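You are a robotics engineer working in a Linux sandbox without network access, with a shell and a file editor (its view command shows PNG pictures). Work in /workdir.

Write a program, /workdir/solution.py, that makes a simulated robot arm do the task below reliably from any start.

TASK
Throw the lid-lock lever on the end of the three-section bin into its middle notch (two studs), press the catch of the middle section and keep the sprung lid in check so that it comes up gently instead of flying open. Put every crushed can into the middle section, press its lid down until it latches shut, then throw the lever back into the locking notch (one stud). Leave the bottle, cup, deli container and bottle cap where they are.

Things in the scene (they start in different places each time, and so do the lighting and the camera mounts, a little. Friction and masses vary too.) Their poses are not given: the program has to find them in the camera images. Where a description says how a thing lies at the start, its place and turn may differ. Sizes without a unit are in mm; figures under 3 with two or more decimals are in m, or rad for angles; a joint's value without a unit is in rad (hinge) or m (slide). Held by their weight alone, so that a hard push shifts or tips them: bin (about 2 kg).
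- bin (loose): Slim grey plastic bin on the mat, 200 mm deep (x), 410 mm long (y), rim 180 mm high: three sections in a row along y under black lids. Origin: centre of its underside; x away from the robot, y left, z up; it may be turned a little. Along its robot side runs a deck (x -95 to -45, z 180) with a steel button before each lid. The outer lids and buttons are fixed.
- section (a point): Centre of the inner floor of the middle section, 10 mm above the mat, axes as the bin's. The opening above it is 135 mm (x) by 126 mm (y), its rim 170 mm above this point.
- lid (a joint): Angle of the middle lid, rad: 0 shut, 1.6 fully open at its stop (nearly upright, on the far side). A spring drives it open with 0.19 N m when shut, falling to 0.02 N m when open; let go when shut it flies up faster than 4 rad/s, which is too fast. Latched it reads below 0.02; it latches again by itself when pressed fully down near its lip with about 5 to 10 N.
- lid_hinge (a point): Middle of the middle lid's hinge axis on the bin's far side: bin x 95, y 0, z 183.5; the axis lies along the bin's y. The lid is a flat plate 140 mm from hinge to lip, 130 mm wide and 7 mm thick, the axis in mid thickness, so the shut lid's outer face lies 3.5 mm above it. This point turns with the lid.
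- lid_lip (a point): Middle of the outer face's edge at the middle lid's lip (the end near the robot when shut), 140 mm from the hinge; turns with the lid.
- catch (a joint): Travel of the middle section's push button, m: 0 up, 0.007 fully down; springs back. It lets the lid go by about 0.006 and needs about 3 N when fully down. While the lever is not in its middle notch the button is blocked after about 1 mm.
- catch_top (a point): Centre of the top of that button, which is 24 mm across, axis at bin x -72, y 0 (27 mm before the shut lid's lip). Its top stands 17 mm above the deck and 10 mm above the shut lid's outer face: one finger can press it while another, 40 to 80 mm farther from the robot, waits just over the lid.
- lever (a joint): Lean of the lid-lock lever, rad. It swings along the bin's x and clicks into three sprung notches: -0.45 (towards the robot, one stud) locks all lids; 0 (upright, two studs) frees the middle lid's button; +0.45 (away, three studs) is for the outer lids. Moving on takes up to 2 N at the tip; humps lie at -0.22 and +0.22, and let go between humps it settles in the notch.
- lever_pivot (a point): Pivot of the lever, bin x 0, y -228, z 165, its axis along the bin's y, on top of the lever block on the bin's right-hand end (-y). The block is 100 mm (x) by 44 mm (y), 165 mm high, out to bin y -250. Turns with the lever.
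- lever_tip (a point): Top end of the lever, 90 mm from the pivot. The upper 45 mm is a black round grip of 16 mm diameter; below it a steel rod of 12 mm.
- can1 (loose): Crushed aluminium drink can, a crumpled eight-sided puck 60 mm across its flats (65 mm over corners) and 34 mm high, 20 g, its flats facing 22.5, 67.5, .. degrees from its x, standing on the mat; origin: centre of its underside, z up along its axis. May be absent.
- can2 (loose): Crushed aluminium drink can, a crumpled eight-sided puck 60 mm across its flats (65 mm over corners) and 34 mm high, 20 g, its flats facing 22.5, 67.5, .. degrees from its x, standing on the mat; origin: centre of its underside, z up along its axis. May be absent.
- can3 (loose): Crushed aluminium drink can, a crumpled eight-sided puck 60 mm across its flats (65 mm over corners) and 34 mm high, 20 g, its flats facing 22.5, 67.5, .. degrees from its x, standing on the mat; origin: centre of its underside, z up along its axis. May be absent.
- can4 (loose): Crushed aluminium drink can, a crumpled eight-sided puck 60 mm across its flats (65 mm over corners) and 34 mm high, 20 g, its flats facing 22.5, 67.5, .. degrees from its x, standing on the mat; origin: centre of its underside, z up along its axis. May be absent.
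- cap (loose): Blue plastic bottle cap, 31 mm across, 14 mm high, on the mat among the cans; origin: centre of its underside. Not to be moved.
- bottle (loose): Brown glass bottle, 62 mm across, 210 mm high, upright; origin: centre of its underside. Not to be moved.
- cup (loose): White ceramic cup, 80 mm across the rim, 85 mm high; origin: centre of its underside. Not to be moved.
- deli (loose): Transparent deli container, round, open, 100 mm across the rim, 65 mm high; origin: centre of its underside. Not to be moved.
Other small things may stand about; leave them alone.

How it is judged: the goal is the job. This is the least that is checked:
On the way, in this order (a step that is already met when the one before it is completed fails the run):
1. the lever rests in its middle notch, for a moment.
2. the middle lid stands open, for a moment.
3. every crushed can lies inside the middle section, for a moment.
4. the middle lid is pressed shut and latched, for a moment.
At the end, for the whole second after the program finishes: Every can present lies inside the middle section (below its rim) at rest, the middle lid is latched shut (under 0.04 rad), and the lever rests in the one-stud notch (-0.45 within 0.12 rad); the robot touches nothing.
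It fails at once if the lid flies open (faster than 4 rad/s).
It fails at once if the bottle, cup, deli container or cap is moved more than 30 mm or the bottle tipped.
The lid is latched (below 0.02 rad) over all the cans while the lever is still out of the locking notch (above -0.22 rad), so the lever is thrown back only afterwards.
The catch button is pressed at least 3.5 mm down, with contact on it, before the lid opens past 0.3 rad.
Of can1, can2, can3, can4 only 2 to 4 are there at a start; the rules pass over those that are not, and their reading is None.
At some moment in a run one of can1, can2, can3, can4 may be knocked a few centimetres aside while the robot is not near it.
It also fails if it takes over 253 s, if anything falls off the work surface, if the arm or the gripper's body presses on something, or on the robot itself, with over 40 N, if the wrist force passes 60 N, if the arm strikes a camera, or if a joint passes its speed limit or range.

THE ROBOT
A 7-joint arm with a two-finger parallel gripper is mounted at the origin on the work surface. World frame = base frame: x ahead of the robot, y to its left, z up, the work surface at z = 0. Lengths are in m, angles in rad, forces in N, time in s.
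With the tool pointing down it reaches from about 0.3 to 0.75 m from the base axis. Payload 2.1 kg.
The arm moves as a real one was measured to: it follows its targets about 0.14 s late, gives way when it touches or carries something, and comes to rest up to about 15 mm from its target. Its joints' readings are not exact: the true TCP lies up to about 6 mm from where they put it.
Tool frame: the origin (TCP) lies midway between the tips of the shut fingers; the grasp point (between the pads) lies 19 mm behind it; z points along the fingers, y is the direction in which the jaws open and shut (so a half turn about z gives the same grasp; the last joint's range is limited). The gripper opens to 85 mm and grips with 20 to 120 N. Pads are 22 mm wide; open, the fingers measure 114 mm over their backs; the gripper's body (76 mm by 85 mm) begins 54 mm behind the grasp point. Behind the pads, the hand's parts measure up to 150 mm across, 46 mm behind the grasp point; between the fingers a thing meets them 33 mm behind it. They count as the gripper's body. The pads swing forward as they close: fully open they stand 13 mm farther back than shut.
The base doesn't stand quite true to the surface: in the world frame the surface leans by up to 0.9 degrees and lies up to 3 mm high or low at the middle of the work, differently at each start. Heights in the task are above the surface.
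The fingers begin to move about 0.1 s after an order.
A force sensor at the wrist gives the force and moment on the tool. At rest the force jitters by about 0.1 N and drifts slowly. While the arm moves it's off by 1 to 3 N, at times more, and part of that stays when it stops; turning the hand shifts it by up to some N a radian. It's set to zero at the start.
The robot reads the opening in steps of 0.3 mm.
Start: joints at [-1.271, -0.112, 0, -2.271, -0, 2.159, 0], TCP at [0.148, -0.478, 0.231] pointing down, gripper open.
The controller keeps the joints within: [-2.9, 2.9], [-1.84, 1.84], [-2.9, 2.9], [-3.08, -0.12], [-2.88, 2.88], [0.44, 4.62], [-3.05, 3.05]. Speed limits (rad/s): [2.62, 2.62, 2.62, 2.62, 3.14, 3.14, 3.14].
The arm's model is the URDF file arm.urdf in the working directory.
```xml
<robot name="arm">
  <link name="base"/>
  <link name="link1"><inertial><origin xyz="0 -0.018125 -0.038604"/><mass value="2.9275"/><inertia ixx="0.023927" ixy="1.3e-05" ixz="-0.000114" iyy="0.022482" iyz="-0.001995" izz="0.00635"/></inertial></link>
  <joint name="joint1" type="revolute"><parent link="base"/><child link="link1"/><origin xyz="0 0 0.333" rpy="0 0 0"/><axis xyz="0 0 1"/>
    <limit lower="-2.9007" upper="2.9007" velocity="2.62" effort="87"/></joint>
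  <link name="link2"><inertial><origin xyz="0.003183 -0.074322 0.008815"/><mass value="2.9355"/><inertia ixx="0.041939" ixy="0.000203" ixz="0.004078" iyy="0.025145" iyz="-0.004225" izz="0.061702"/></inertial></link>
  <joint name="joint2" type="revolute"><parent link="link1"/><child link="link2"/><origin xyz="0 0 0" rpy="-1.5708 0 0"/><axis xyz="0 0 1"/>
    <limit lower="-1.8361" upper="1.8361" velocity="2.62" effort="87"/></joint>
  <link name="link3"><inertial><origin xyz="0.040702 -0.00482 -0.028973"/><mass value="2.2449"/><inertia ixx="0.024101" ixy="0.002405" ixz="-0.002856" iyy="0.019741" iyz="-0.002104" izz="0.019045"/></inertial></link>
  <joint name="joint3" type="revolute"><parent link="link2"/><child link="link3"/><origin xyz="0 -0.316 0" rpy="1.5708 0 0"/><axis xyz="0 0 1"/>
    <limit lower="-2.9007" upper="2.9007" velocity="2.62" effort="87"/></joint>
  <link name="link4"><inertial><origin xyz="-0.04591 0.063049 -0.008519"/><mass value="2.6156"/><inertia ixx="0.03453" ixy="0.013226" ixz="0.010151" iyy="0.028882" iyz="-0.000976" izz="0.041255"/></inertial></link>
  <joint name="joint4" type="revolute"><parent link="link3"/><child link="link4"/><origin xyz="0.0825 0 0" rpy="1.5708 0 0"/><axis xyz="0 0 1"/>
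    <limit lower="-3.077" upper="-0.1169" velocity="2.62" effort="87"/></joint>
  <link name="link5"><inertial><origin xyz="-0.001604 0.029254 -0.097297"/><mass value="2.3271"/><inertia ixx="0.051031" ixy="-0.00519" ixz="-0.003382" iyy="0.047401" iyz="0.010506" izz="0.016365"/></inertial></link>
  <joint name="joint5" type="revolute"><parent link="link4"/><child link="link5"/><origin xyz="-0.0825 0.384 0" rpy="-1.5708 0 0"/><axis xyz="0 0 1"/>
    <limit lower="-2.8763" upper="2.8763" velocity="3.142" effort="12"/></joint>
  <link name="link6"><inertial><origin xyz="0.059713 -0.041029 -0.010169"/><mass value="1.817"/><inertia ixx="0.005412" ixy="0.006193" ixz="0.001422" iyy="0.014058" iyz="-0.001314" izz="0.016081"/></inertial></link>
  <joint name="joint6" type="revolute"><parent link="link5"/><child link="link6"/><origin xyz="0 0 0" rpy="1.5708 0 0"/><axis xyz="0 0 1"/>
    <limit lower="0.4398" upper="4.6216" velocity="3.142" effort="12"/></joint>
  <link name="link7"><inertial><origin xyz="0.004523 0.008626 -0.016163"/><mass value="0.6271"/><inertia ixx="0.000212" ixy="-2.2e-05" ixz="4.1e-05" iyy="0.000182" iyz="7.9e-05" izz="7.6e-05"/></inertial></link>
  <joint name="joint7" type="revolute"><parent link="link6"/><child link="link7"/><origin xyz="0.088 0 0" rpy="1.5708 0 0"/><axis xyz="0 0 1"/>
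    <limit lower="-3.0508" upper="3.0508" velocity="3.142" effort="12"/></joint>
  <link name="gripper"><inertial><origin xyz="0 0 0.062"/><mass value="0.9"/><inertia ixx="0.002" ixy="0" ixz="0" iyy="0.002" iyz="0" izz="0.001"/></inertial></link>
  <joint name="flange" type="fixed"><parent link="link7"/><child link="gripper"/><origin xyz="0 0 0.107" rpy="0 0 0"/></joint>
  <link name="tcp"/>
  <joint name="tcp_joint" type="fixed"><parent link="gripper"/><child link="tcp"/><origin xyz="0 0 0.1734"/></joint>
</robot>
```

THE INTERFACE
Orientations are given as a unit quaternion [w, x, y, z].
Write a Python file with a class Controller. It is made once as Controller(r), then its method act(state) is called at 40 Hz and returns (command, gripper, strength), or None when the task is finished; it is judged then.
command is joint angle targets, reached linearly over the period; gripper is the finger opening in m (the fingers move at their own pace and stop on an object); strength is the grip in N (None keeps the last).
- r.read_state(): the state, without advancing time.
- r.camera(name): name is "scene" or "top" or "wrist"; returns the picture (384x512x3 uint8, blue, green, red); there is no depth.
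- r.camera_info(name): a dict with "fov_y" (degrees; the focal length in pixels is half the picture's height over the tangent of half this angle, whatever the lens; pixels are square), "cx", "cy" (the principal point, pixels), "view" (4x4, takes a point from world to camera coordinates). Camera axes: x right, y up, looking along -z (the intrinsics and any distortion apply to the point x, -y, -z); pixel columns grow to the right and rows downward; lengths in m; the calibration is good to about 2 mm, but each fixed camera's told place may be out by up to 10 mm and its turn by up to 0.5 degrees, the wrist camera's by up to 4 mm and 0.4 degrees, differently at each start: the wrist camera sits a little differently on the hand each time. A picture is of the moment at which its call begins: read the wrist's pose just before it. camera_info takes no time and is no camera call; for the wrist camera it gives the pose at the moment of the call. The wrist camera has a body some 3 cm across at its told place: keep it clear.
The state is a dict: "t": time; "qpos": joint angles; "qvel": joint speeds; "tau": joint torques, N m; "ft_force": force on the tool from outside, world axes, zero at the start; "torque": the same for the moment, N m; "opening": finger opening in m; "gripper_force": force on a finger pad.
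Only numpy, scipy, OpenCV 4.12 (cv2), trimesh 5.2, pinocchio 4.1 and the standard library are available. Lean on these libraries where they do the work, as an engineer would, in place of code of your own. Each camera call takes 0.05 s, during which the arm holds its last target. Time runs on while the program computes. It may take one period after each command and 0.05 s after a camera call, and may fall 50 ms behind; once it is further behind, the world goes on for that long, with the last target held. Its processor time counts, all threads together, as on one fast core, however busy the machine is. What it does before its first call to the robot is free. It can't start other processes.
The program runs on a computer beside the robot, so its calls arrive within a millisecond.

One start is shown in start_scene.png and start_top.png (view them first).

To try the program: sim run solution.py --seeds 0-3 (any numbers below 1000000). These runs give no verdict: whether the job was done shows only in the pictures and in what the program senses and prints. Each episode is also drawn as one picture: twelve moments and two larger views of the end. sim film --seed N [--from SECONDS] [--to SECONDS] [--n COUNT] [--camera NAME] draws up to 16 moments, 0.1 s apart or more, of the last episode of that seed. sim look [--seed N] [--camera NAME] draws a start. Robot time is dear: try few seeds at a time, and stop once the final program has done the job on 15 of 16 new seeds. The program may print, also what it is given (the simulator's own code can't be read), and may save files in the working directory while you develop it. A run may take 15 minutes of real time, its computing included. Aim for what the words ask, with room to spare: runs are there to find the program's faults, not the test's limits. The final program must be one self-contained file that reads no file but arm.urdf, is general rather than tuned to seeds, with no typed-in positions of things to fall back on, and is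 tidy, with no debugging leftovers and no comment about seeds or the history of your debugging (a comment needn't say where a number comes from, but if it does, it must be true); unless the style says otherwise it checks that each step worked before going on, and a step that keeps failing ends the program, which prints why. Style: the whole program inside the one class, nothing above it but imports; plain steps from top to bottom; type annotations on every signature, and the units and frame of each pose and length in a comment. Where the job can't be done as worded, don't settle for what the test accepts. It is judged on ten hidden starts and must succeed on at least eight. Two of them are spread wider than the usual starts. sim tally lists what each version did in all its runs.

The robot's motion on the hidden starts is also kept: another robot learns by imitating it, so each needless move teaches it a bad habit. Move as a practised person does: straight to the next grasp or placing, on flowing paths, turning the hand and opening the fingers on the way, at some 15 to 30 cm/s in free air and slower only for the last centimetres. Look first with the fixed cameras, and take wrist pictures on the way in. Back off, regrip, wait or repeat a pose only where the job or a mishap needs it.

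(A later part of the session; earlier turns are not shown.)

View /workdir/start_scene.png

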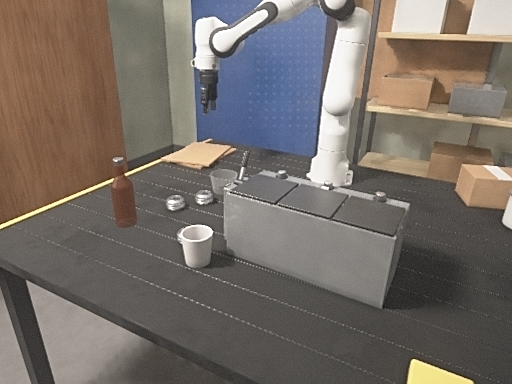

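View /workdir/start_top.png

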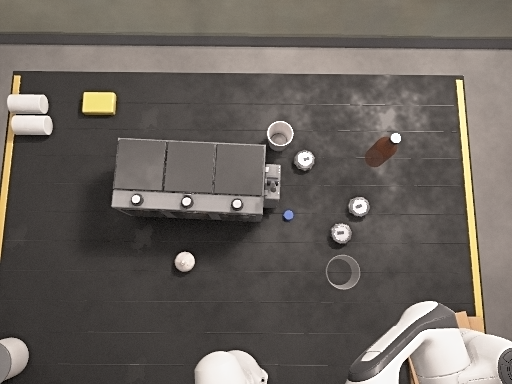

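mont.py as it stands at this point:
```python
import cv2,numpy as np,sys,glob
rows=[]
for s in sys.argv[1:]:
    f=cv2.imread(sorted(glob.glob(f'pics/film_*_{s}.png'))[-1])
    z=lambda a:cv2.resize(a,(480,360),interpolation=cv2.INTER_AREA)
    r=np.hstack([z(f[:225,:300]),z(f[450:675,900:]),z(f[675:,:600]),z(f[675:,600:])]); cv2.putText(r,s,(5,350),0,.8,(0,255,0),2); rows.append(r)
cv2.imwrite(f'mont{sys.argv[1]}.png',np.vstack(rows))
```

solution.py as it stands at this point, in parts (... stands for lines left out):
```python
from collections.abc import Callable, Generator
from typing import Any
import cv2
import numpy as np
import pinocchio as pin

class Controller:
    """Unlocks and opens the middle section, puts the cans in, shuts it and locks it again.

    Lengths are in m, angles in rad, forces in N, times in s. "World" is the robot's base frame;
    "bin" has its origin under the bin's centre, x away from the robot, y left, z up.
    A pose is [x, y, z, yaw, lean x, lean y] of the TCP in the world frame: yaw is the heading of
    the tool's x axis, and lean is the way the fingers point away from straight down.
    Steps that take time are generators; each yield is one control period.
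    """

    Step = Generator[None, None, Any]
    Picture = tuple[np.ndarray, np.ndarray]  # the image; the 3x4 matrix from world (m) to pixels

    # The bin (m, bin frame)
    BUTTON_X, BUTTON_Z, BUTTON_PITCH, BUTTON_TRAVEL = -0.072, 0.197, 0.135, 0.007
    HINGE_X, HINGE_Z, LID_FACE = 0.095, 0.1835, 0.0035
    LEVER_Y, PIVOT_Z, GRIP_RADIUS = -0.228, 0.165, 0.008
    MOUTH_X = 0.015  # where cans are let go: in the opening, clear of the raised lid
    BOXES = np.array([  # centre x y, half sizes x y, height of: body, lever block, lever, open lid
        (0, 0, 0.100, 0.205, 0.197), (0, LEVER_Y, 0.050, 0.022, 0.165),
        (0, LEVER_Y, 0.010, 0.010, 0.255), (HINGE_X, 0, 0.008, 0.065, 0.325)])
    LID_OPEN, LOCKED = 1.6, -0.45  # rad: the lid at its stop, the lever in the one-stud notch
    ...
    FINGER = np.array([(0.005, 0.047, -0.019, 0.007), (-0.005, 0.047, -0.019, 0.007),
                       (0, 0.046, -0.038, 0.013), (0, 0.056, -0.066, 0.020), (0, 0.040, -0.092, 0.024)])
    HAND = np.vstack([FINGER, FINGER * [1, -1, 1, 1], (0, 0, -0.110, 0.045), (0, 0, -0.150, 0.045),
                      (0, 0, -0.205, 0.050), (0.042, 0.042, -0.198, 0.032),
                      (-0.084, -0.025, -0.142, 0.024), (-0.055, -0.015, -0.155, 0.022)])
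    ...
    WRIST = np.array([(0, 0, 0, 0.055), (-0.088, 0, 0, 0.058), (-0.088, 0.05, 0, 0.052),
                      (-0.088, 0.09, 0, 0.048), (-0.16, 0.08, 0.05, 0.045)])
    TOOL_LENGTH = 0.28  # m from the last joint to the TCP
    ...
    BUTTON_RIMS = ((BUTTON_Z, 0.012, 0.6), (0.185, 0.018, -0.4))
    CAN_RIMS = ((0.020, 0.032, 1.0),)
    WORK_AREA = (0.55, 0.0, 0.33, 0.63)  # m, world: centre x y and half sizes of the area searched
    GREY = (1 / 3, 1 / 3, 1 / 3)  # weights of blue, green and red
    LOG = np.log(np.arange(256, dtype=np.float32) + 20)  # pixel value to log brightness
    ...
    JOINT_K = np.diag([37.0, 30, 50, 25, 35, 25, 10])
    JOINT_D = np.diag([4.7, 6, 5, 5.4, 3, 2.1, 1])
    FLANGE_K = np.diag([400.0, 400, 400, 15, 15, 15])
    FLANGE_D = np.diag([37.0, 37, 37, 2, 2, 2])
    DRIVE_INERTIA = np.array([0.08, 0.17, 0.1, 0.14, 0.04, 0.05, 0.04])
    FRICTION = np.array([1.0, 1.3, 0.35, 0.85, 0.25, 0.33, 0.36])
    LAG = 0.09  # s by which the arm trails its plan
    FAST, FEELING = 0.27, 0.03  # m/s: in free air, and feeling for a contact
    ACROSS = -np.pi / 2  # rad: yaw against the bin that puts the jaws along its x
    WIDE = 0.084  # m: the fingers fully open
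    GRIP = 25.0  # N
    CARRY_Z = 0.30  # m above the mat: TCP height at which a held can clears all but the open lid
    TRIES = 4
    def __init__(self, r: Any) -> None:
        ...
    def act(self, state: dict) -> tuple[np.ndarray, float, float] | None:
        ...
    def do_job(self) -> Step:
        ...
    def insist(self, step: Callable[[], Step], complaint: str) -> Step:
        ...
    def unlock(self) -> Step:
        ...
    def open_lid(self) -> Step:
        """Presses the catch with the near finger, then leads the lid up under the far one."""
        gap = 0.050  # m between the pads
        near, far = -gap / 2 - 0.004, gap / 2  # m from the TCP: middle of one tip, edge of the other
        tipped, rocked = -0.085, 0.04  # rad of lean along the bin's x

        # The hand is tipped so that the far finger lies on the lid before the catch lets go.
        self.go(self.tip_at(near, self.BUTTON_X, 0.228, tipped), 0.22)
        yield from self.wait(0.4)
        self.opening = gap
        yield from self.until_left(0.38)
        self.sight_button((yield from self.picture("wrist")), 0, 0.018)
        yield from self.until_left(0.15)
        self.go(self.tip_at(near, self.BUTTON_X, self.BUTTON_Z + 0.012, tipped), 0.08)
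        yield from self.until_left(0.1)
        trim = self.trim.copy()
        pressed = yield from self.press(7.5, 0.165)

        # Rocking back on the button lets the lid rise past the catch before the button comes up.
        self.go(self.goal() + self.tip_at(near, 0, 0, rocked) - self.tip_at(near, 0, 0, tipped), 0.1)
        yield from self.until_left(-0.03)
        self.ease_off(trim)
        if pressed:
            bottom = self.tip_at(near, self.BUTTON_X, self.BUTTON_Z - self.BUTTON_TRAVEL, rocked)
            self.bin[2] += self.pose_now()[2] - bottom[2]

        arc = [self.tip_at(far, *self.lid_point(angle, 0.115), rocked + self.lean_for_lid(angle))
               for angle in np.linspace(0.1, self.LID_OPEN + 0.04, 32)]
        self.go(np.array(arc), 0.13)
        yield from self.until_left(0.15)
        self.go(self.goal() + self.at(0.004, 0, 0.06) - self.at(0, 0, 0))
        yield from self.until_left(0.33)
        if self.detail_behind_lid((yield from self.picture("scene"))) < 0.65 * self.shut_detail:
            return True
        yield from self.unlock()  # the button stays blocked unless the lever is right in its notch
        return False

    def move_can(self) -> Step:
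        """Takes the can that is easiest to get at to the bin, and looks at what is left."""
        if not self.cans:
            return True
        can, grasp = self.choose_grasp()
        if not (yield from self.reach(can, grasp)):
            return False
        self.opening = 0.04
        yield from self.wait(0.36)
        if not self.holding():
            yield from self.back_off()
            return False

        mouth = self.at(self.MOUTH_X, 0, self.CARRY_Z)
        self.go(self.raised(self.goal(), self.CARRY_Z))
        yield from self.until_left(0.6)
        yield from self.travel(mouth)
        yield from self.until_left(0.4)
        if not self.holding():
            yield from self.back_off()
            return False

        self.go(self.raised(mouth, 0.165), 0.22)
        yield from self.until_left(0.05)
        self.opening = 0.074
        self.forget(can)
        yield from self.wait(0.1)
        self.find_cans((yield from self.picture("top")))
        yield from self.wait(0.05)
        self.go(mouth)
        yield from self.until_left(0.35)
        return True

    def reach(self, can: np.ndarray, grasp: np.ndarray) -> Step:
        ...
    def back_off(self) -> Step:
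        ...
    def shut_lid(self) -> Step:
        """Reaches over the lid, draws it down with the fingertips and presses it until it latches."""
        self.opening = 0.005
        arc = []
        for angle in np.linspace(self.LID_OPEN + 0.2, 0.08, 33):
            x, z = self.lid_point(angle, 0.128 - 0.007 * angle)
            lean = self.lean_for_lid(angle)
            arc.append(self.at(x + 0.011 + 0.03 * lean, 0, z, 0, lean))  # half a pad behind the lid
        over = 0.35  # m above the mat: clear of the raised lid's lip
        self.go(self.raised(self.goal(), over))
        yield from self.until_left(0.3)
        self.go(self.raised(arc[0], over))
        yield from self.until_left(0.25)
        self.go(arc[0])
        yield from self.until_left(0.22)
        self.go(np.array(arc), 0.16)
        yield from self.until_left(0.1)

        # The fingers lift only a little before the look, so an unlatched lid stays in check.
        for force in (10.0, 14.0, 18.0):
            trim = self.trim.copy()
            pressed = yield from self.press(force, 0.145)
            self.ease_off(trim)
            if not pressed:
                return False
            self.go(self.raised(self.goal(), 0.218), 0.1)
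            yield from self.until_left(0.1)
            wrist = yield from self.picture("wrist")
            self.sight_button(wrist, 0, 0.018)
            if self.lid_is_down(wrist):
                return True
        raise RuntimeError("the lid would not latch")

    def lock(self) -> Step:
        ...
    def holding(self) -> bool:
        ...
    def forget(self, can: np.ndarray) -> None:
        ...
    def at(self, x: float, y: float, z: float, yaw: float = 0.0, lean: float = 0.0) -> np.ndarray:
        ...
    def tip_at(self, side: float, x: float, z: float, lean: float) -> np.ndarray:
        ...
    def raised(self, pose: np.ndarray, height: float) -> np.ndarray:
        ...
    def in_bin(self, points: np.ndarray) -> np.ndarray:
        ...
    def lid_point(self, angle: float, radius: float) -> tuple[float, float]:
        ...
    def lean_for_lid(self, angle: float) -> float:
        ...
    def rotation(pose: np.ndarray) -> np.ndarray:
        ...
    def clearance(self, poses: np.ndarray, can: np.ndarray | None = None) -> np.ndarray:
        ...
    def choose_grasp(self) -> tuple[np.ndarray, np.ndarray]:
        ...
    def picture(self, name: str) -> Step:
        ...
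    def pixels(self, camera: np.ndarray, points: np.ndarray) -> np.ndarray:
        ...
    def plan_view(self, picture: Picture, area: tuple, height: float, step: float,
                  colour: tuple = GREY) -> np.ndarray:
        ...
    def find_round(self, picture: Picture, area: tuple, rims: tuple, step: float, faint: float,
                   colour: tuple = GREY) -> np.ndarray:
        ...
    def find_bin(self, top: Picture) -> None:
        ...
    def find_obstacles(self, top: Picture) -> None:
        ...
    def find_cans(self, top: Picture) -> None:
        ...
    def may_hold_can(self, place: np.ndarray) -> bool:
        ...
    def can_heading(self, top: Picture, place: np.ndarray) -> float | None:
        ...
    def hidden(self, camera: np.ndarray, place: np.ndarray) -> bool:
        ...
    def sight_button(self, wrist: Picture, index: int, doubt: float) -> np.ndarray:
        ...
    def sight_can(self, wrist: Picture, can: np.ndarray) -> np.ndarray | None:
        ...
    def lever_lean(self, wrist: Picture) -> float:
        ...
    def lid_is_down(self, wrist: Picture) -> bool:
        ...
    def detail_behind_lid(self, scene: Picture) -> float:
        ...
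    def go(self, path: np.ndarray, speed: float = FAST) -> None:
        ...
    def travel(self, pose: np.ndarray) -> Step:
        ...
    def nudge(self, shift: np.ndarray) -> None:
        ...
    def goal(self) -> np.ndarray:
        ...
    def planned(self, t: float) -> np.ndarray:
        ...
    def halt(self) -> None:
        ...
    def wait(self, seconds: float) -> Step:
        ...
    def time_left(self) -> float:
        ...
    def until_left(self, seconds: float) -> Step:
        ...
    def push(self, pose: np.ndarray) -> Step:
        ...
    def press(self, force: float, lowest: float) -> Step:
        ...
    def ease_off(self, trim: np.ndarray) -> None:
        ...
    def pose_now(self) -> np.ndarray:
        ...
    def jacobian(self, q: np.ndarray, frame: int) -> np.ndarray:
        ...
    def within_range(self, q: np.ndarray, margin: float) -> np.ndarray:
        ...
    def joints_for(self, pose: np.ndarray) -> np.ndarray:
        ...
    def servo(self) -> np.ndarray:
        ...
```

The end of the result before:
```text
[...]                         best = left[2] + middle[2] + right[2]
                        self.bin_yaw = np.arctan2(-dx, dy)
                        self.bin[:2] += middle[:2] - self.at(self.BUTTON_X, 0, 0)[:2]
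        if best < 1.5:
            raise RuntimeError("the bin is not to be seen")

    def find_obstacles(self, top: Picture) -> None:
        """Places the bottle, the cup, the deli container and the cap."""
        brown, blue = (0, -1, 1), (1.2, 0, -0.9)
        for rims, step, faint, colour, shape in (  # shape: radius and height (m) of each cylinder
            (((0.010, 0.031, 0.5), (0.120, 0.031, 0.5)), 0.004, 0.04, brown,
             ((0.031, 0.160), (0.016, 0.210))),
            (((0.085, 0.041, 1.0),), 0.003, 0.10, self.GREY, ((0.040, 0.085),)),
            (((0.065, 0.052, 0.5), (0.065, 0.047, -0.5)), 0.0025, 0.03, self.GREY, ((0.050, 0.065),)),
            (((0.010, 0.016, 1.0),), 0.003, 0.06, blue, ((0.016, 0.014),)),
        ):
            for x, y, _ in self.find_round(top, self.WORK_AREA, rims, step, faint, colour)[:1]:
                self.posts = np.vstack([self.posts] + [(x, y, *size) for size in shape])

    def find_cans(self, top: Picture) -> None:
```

```bash
cd /workdir; python3 - <<'E'
s=open('solution.py').read()
def rep(a,b):
    global s
    assert s.count(a)==1,a
    s=s.replace(a,b)
rep("pressed = yield from self.press(7.5, 0.165)\n","pressed = yield from self.press(7.5, 0.165)  # N; m above the mat\n")
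rep("for force in (10.0, 14.0, 18.0):\n","for force in (10.0, 14.0, 18.0):  # N\n")
rep("        self.go(self.raised(mouth, 0.165), 0.22)\n","        self.go(self.raised(mouth, 0.165), 0.22)  # m above the mat: just below the rim\n")
rep("        self.opening = 0.04\n","        self.opening = 0.04  # m: less than a can's width\n")
rep("        self.opening = 0.074\n","        self.opening = 0.074  # m: just enough to free the can\n")
rep("        self.opening = 0.005\n","        self.opening = 0.005  # m: all but shut\n")
rep("# half a pad behind the lid","# the pad's edge on the lid")
rep("""    the tool's x axis, and lean is the way the fingers point away from straight down.
""","""    the tool's x axis, and lean is the way the fingers point away from straight down.
    Places given to at() and tip_at() are in the bin frame, heights given to raised() above the mat.
""")
open('solution.py','w').write(s)
E
awk 'length>110' solution.py | wc -l; python3 -c "import solution"; md5sum solution.py
sim run solution.py --seeds 4000-4015 | tee o2.txt | grep -v drawn; for a in 4000 4004 4008 4012; do python3 mont.py $a $((a+1)) $((a+2)) $((a+3)); done
```

```text
0
e5cb6a550f6ee40216864b06f0d2b0cf  solution.py
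seed 4000: ran (43.8 s, 0.6 s of it while the program computed)
  peaks (forces smoothed over 0.04 s; joint_speed as a share of its limit): {'wrist_N': 14.8, 'joint_speed': 0.36}
seed 4001: ran (40.53 s, 0.56 s of it while the program computed)
  peaks (forces smoothed over 0.04 s; joint_speed as a share of its limit): {'wrist_N': 15.61, 'joint_speed': 0.49}
seed 4002: ran (54.17 s, 0.52 s of it while the program computed)
  peaks (forces smoothed over 0.04 s; joint_speed as a share of its limit): {'wrist_N': 13.87, 'joint_speed': 0.49}
seed 4003: ran (33.73 s, 0.46 s of it while the program computed)
  peaks (forces smoothed over 0.04 s; joint_speed as a share of its limit): {'wrist_N': 14.08, 'joint_speed': 0.4}
seed 4004: ran (34.85 s, 0.57 s of it while the program computed)
  peaks (forces smoothed over 0.04 s; joint_speed as a share of its limit): {'wrist_N': 15.65, 'joint_speed': 0.65}
seed 4005: ran (52.5 s, 0.23 s of it while the program computed)
  peaks (forces smoothed over 0.04 s; joint_speed as a share of its limit): {'wrist_N': 14.5, 'joint_speed': 0.46}
seed 4006: ran (44.77 s, 0.54 s of it while the program computed)
  peaks (forces smoothed over 0.04 s; joint_speed as a share of its limit): {'wrist_N': 14.48, 'joint_speed': 0.47}
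seed 4007: ran (35.19 s, 0.57 s of it while the program computed)
  peaks (forces smoothed over 0.04 s; joint_speed as a share of its limit): {'wrist_N': 14.67, 'joint_speed': 0.36}
seed 4008: ran (37.7 s, 0.53 s of it while the program computed)
  peaks (forces smoothed over 0.04 s; joint_speed as a share of its limit): {'wrist_N': 15.66, 'joint_speed': 0.41}
seed 4009: ran (43.13 s, 0.23 s of it while the program computed)
  peaks (forces smoothed over 0.04 s; joint_speed as a share of its limit): {'wrist_N': 15.22, 'joint_speed': 0.5}
seed 4010: ran (49.6 s, 0.3 s of it while the program computed)
  peaks (forces smoothed over 0.04 s; joint_speed as a share of its limit): {'wrist_N': 26.06, 'joint_speed': 0.45}
seed 4011: ran (52.7 s, 0.42 s of it while the program computed)
  peaks (forces smoothed over 0.04 s; joint_speed as a share of its limit): {'wrist_N': 13.49, 'joint_speed': 0.41}
seed 4012: ran (41.68 s, 0.2 s of it while the program computed)
  peaks (forces smoothed over 0.04 s; joint_speed as a share of its limit): {'wrist_N': 13.64, 'joint_speed': 0.44}
seed 4013: ran (47.78 s, 0.23 s of it while the program computed)
  peaks (forces smoothed over 0.04 s; joint_speed as a share of its limit): {'wrist_N': 14.58, 'joint_speed': 0.4}
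seed 4014: ran (43.38 s, 0.26 s of it while the program computed)
  peaks (forces smoothed over 0.04 s; joint_speed as a share of its limit): {'wrist_N': 14.79, 'joint_speed': 0.4}
seed 4015: ran (41.28 s, 0.31 s of it while the program computed)
  peaks (forces smoothed over 0.04 s; joint_speed as a share of its limit): {'wrist_N': 16.18, 'joint_speed': 0.38}
16 run
```

View /workdir/mont4000.png

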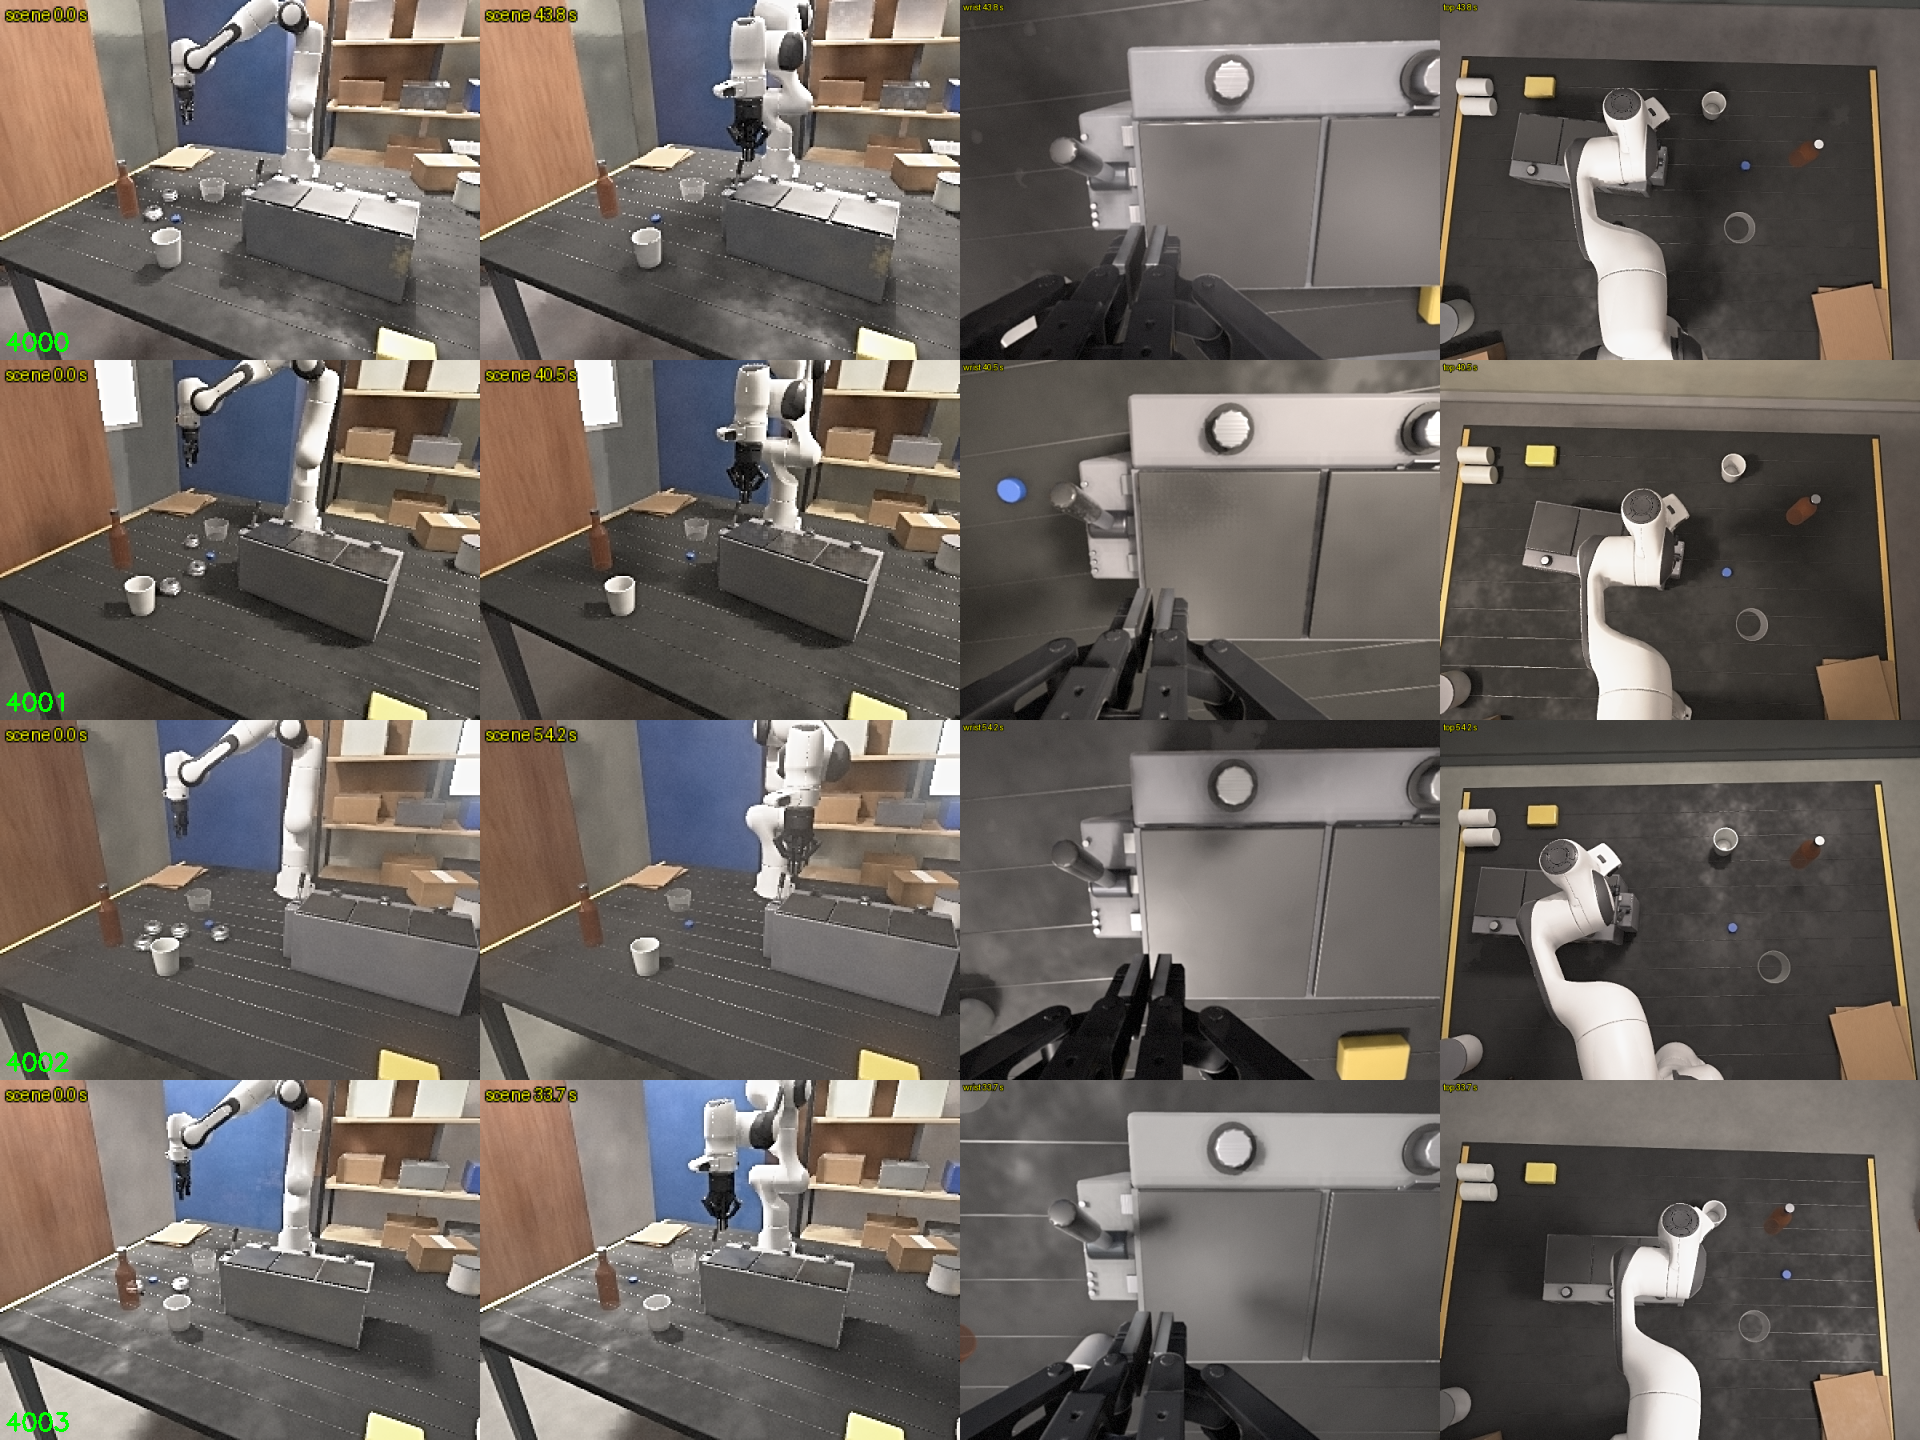

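View /workdir/mont4004.png

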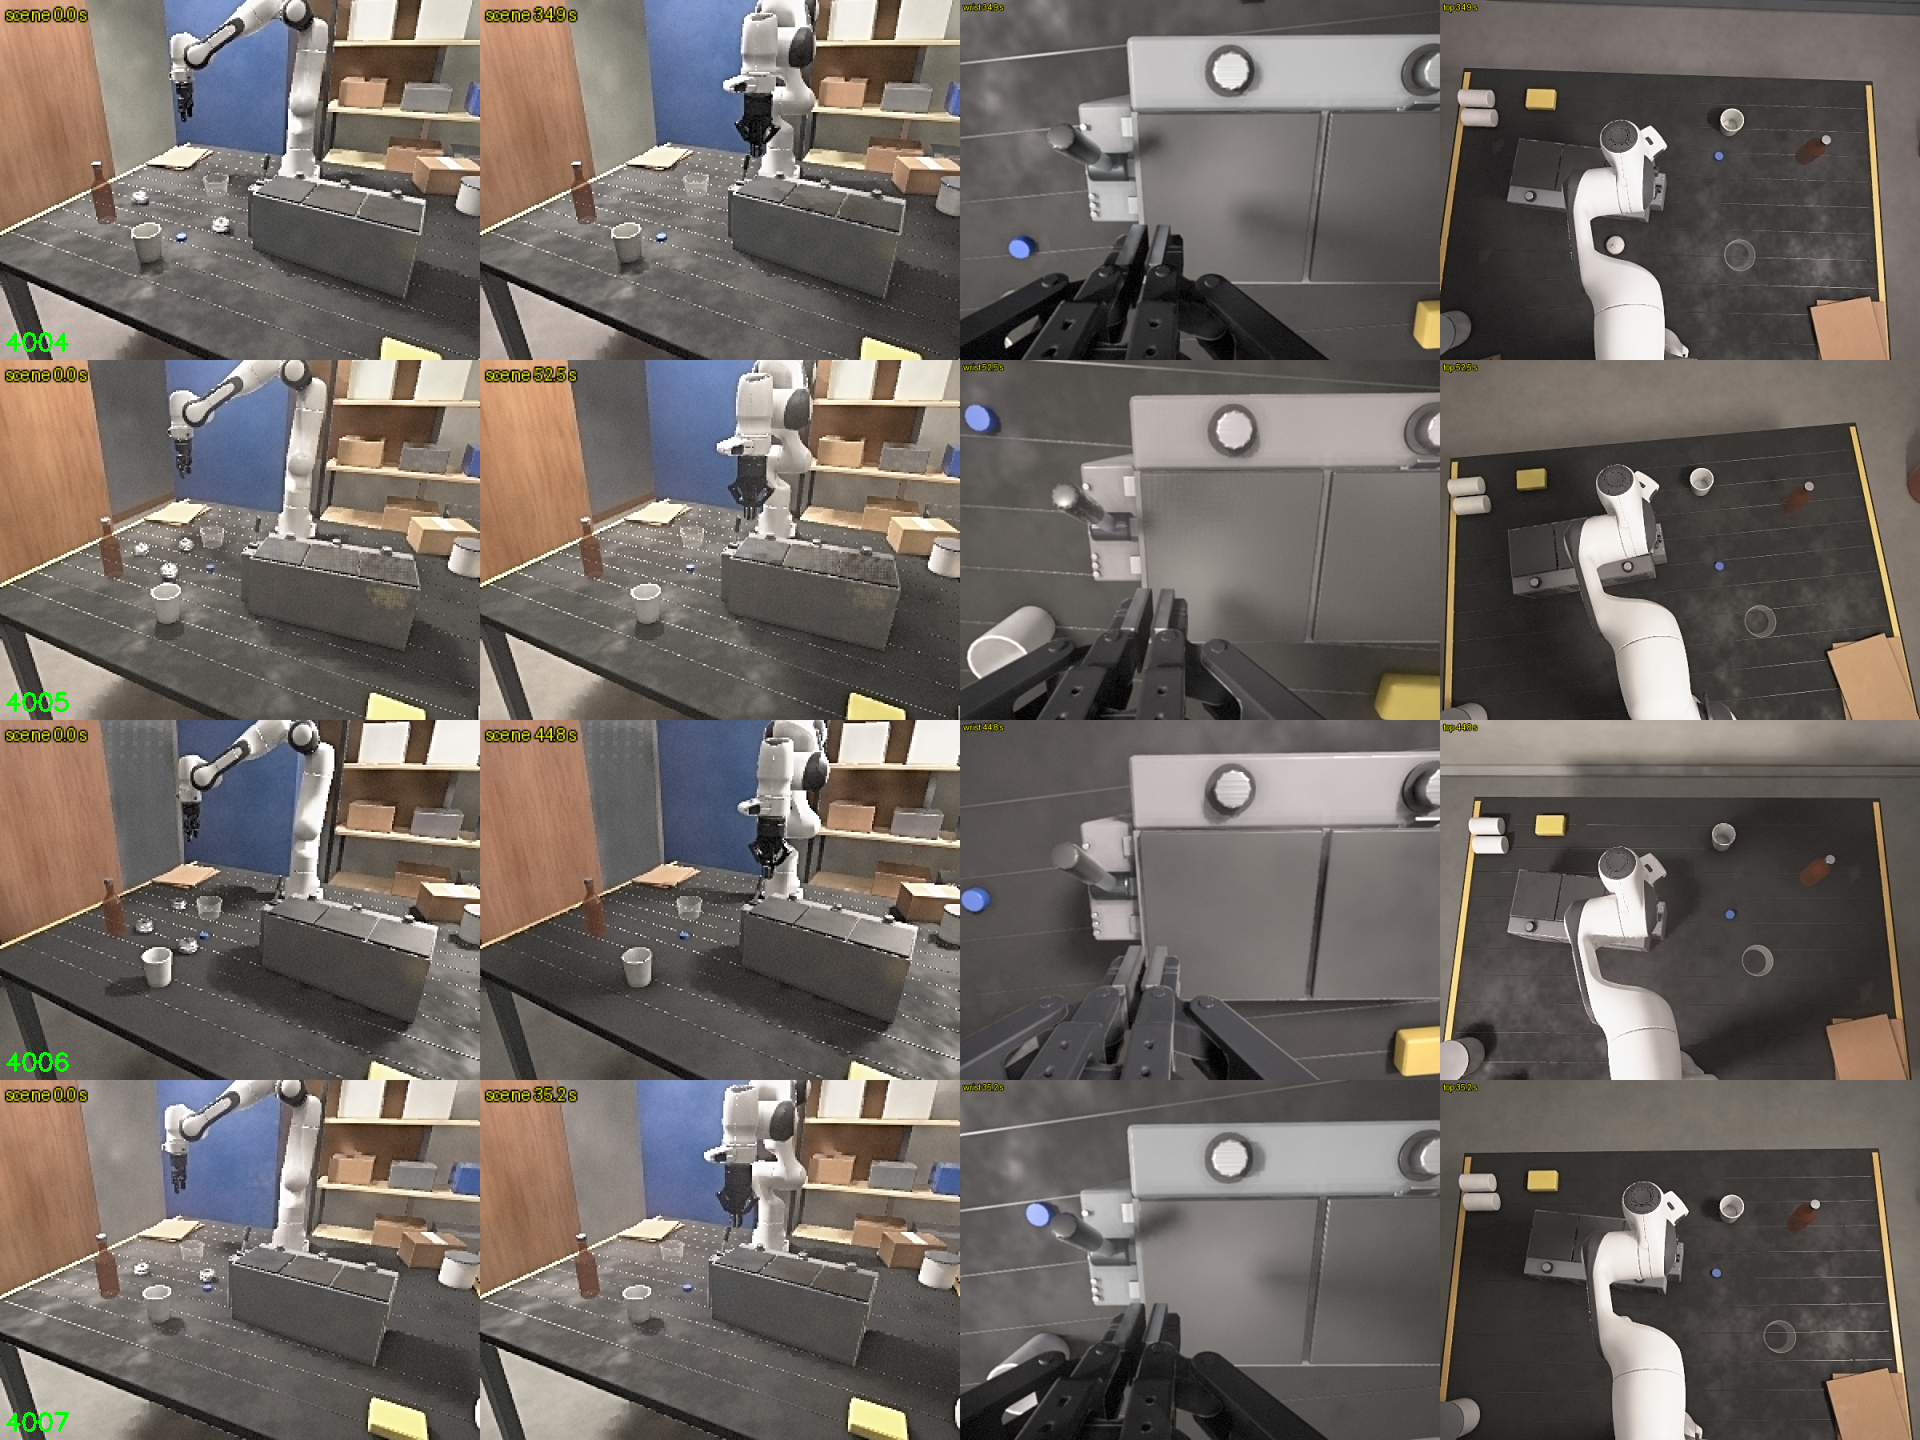

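View /workdir/mont4008.png

View /workdir/mont4012.png

```bash
cd /workdir; grep drawn o2.txt | head -5; sim look --seed 4004 --camera top; cat off.py; ls; ls data | head -30
```

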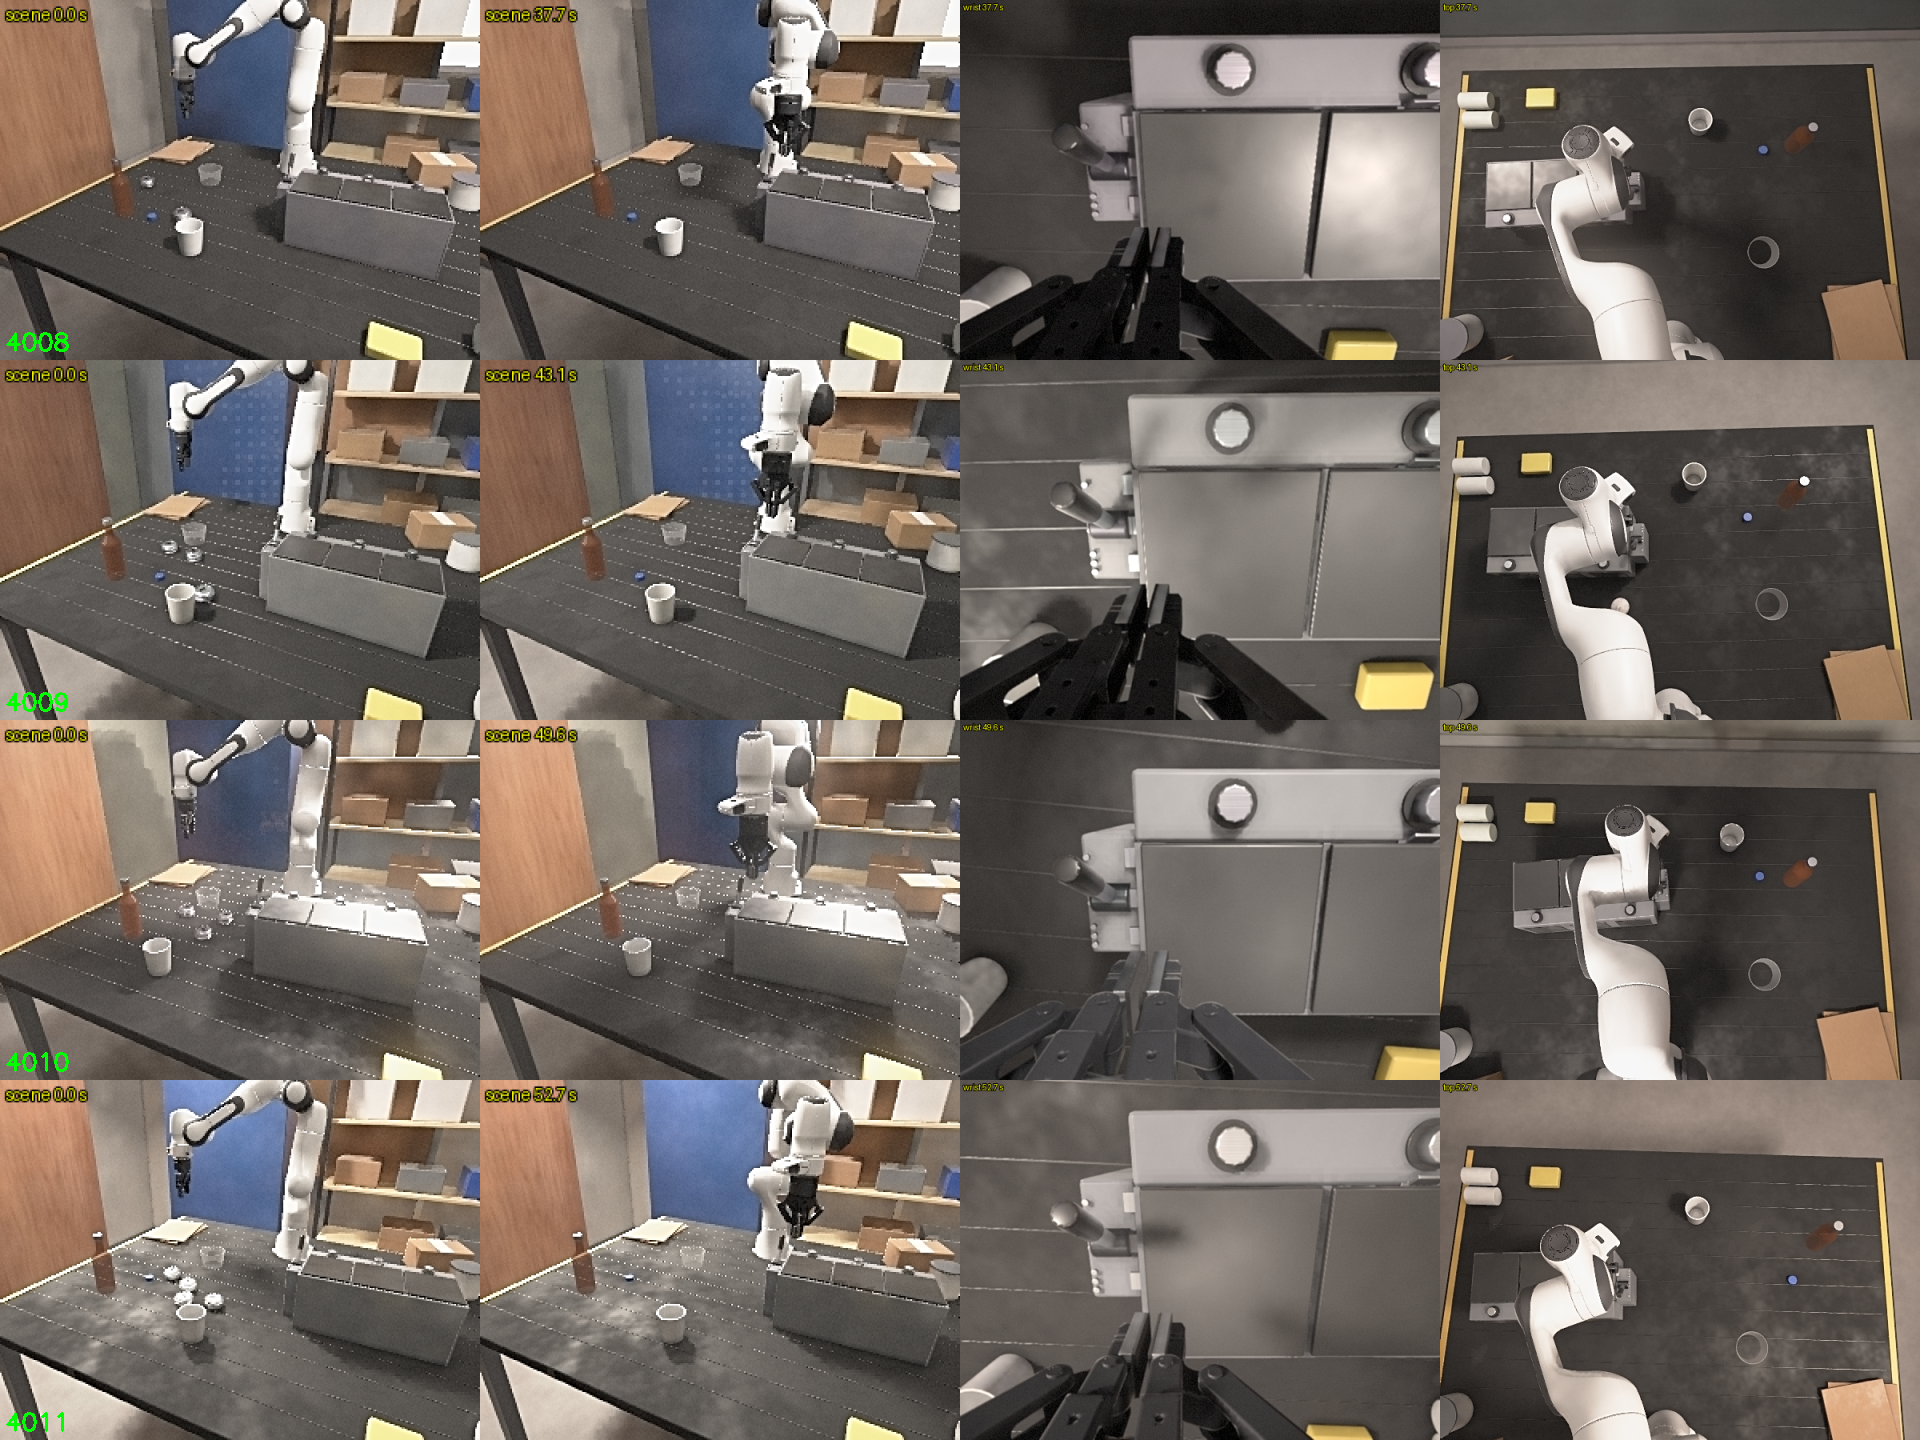

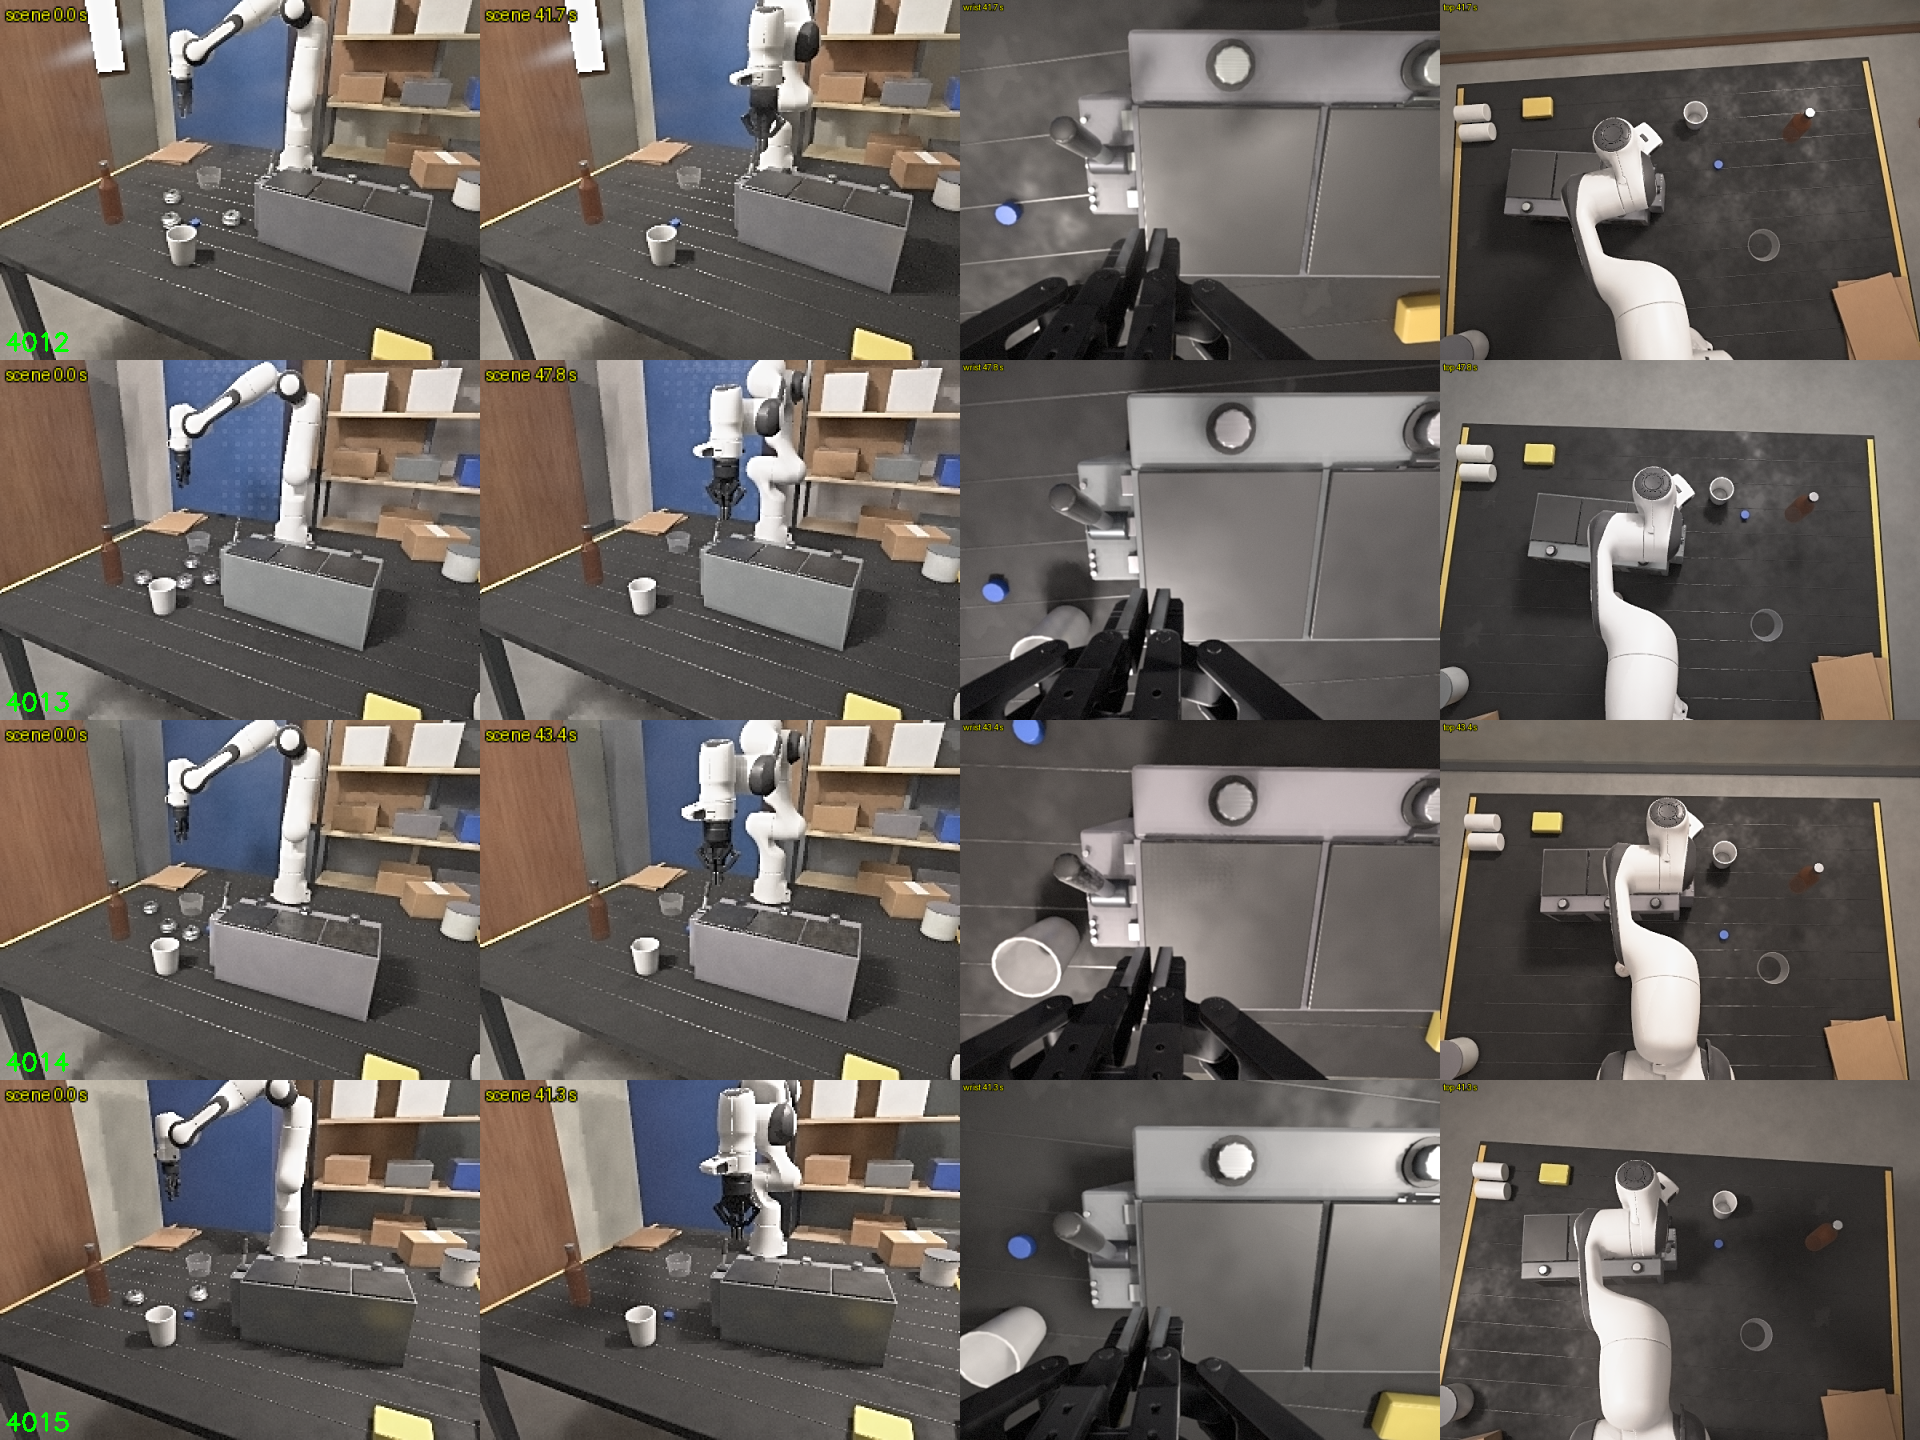

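```text
seed 4000 drawn, picture: /workdir/pics/film_113_4000.png
seed 4001 drawn, picture: /workdir/pics/film_113_4001.png
seed 4002 drawn, picture: /workdir/pics/film_113_4002.png
seed 4003 drawn, picture: /workdir/pics/film_113_4003.png
seed 4004 drawn, picture: /workdir/pics/film_113_4004.png
picture: /workdir/pics/look_176.png
import pickle,numpy as np,time,sys,re
src=open('solution.py').read()
src=src.replace("        return float(leans[np.argmax(fits)])","        k=np.argmax(fits); self.fits=np.array([leans[k],fits[k],np.array(fits)[abs(leans-leans[k])>.14].max()])\n        return float(leans[np.argmax(fits)])")
src=src.replace("        return bool(np.median(abs(grey","        self.edge=np.median(abs(grey[2:] - grey[:-2]).max(axis=0))\n        return bool(np.median(abs(grey")
ns={}; exec(src,ns); Controller=ns['Controller']
np.set_printoptions(precision=3,suppress=True,linewidth=170)
class R:
    def __init__(s,D): s.D=D
    def read_state(s): return s.D['state']
    def camera(s,n): return s.D[n][0]
    def camera_info(s,n): return s.D[n][1]
def pic(c,n):
    g=c.picture(n); next(g)
    try: next(g)
    except StopIteration as e: return e.value
def load(i):
    c=Controller(R(pickle.load(open(f'data/s{i}.pkl','rb')))); return c,pic(c,'top')
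def ctl(p):
    n,st,info,im,bn,by=p
    c=Controller(R({'state':st,n:(im,info)})); c.bin=bn.copy(); c.bin_yaw=by; return c,pic(c,n)
if __name__=='__main__':
  N=[];Dt=[];rooms=[]
  for i in range(48):
    c,top=load(i); c.find_bin(top); c.find_obstacles(top); t=time.process_time(); c.find_cans(top); t=time.process_time()-t
    N.append(len(c.cans)); Dt.append(c.detail_behind_lid(pic(c,'scene')))
    while c.cans:
        can,g=c.choose_grasp(); rooms.append((round(c.clearance(g[None],can)[0],3),i)); c.forget(can)
  print(''.join(map(str,N)),t); print('442342423342222223234233432433323242334322234224'); print(np.sort(Dt)[:5]); print(sorted(rooms)[:8])
a1.py
a2.py
arm.urdf
chk.py
data
dbg_tail.py
dev.py
dry.py
ex1.py
fault.py
fly.py
ins.py
kin.py
lf.py
looks
m.png
m0.png
m1.png
m2.png
m3.png
mont.py
mont1000.png
mont1004.png
mont1008.png
mont1012.png
mont2000.png
mont2004.png
mont2008.png
mont2012.png
mont4000.png
mont4004.png
mont4008.png
mont4012.png
o.txt
o2.txt
off.py
pics
probe.py
run.sh
solution.py
start_scene.png
start_top.png
t1.py
t2.py
t3.py
t4.py
t5.py
t6.py
t7.py
tr.py
vis.py
ex1.pkl
items.pkl
run0.pkl
run1005.pkl
run1011.pkl
run1014.pkl
run16.pkl
run2012.pkl
run22.pkl
run3.pkl
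run32.pkl
run36.pkl
run39.pkl
run4.pkl
run7.pkl
runfly.pkl
s0.pkl
s1.pkl
s10.pkl
s11.pkl
s12.pkl
s13.pkl
s14.pkl
s15.pkl
s16.pkl
s17.pkl
s18.pkl
s19.pkl
s2.pkl
s20.pkl
```

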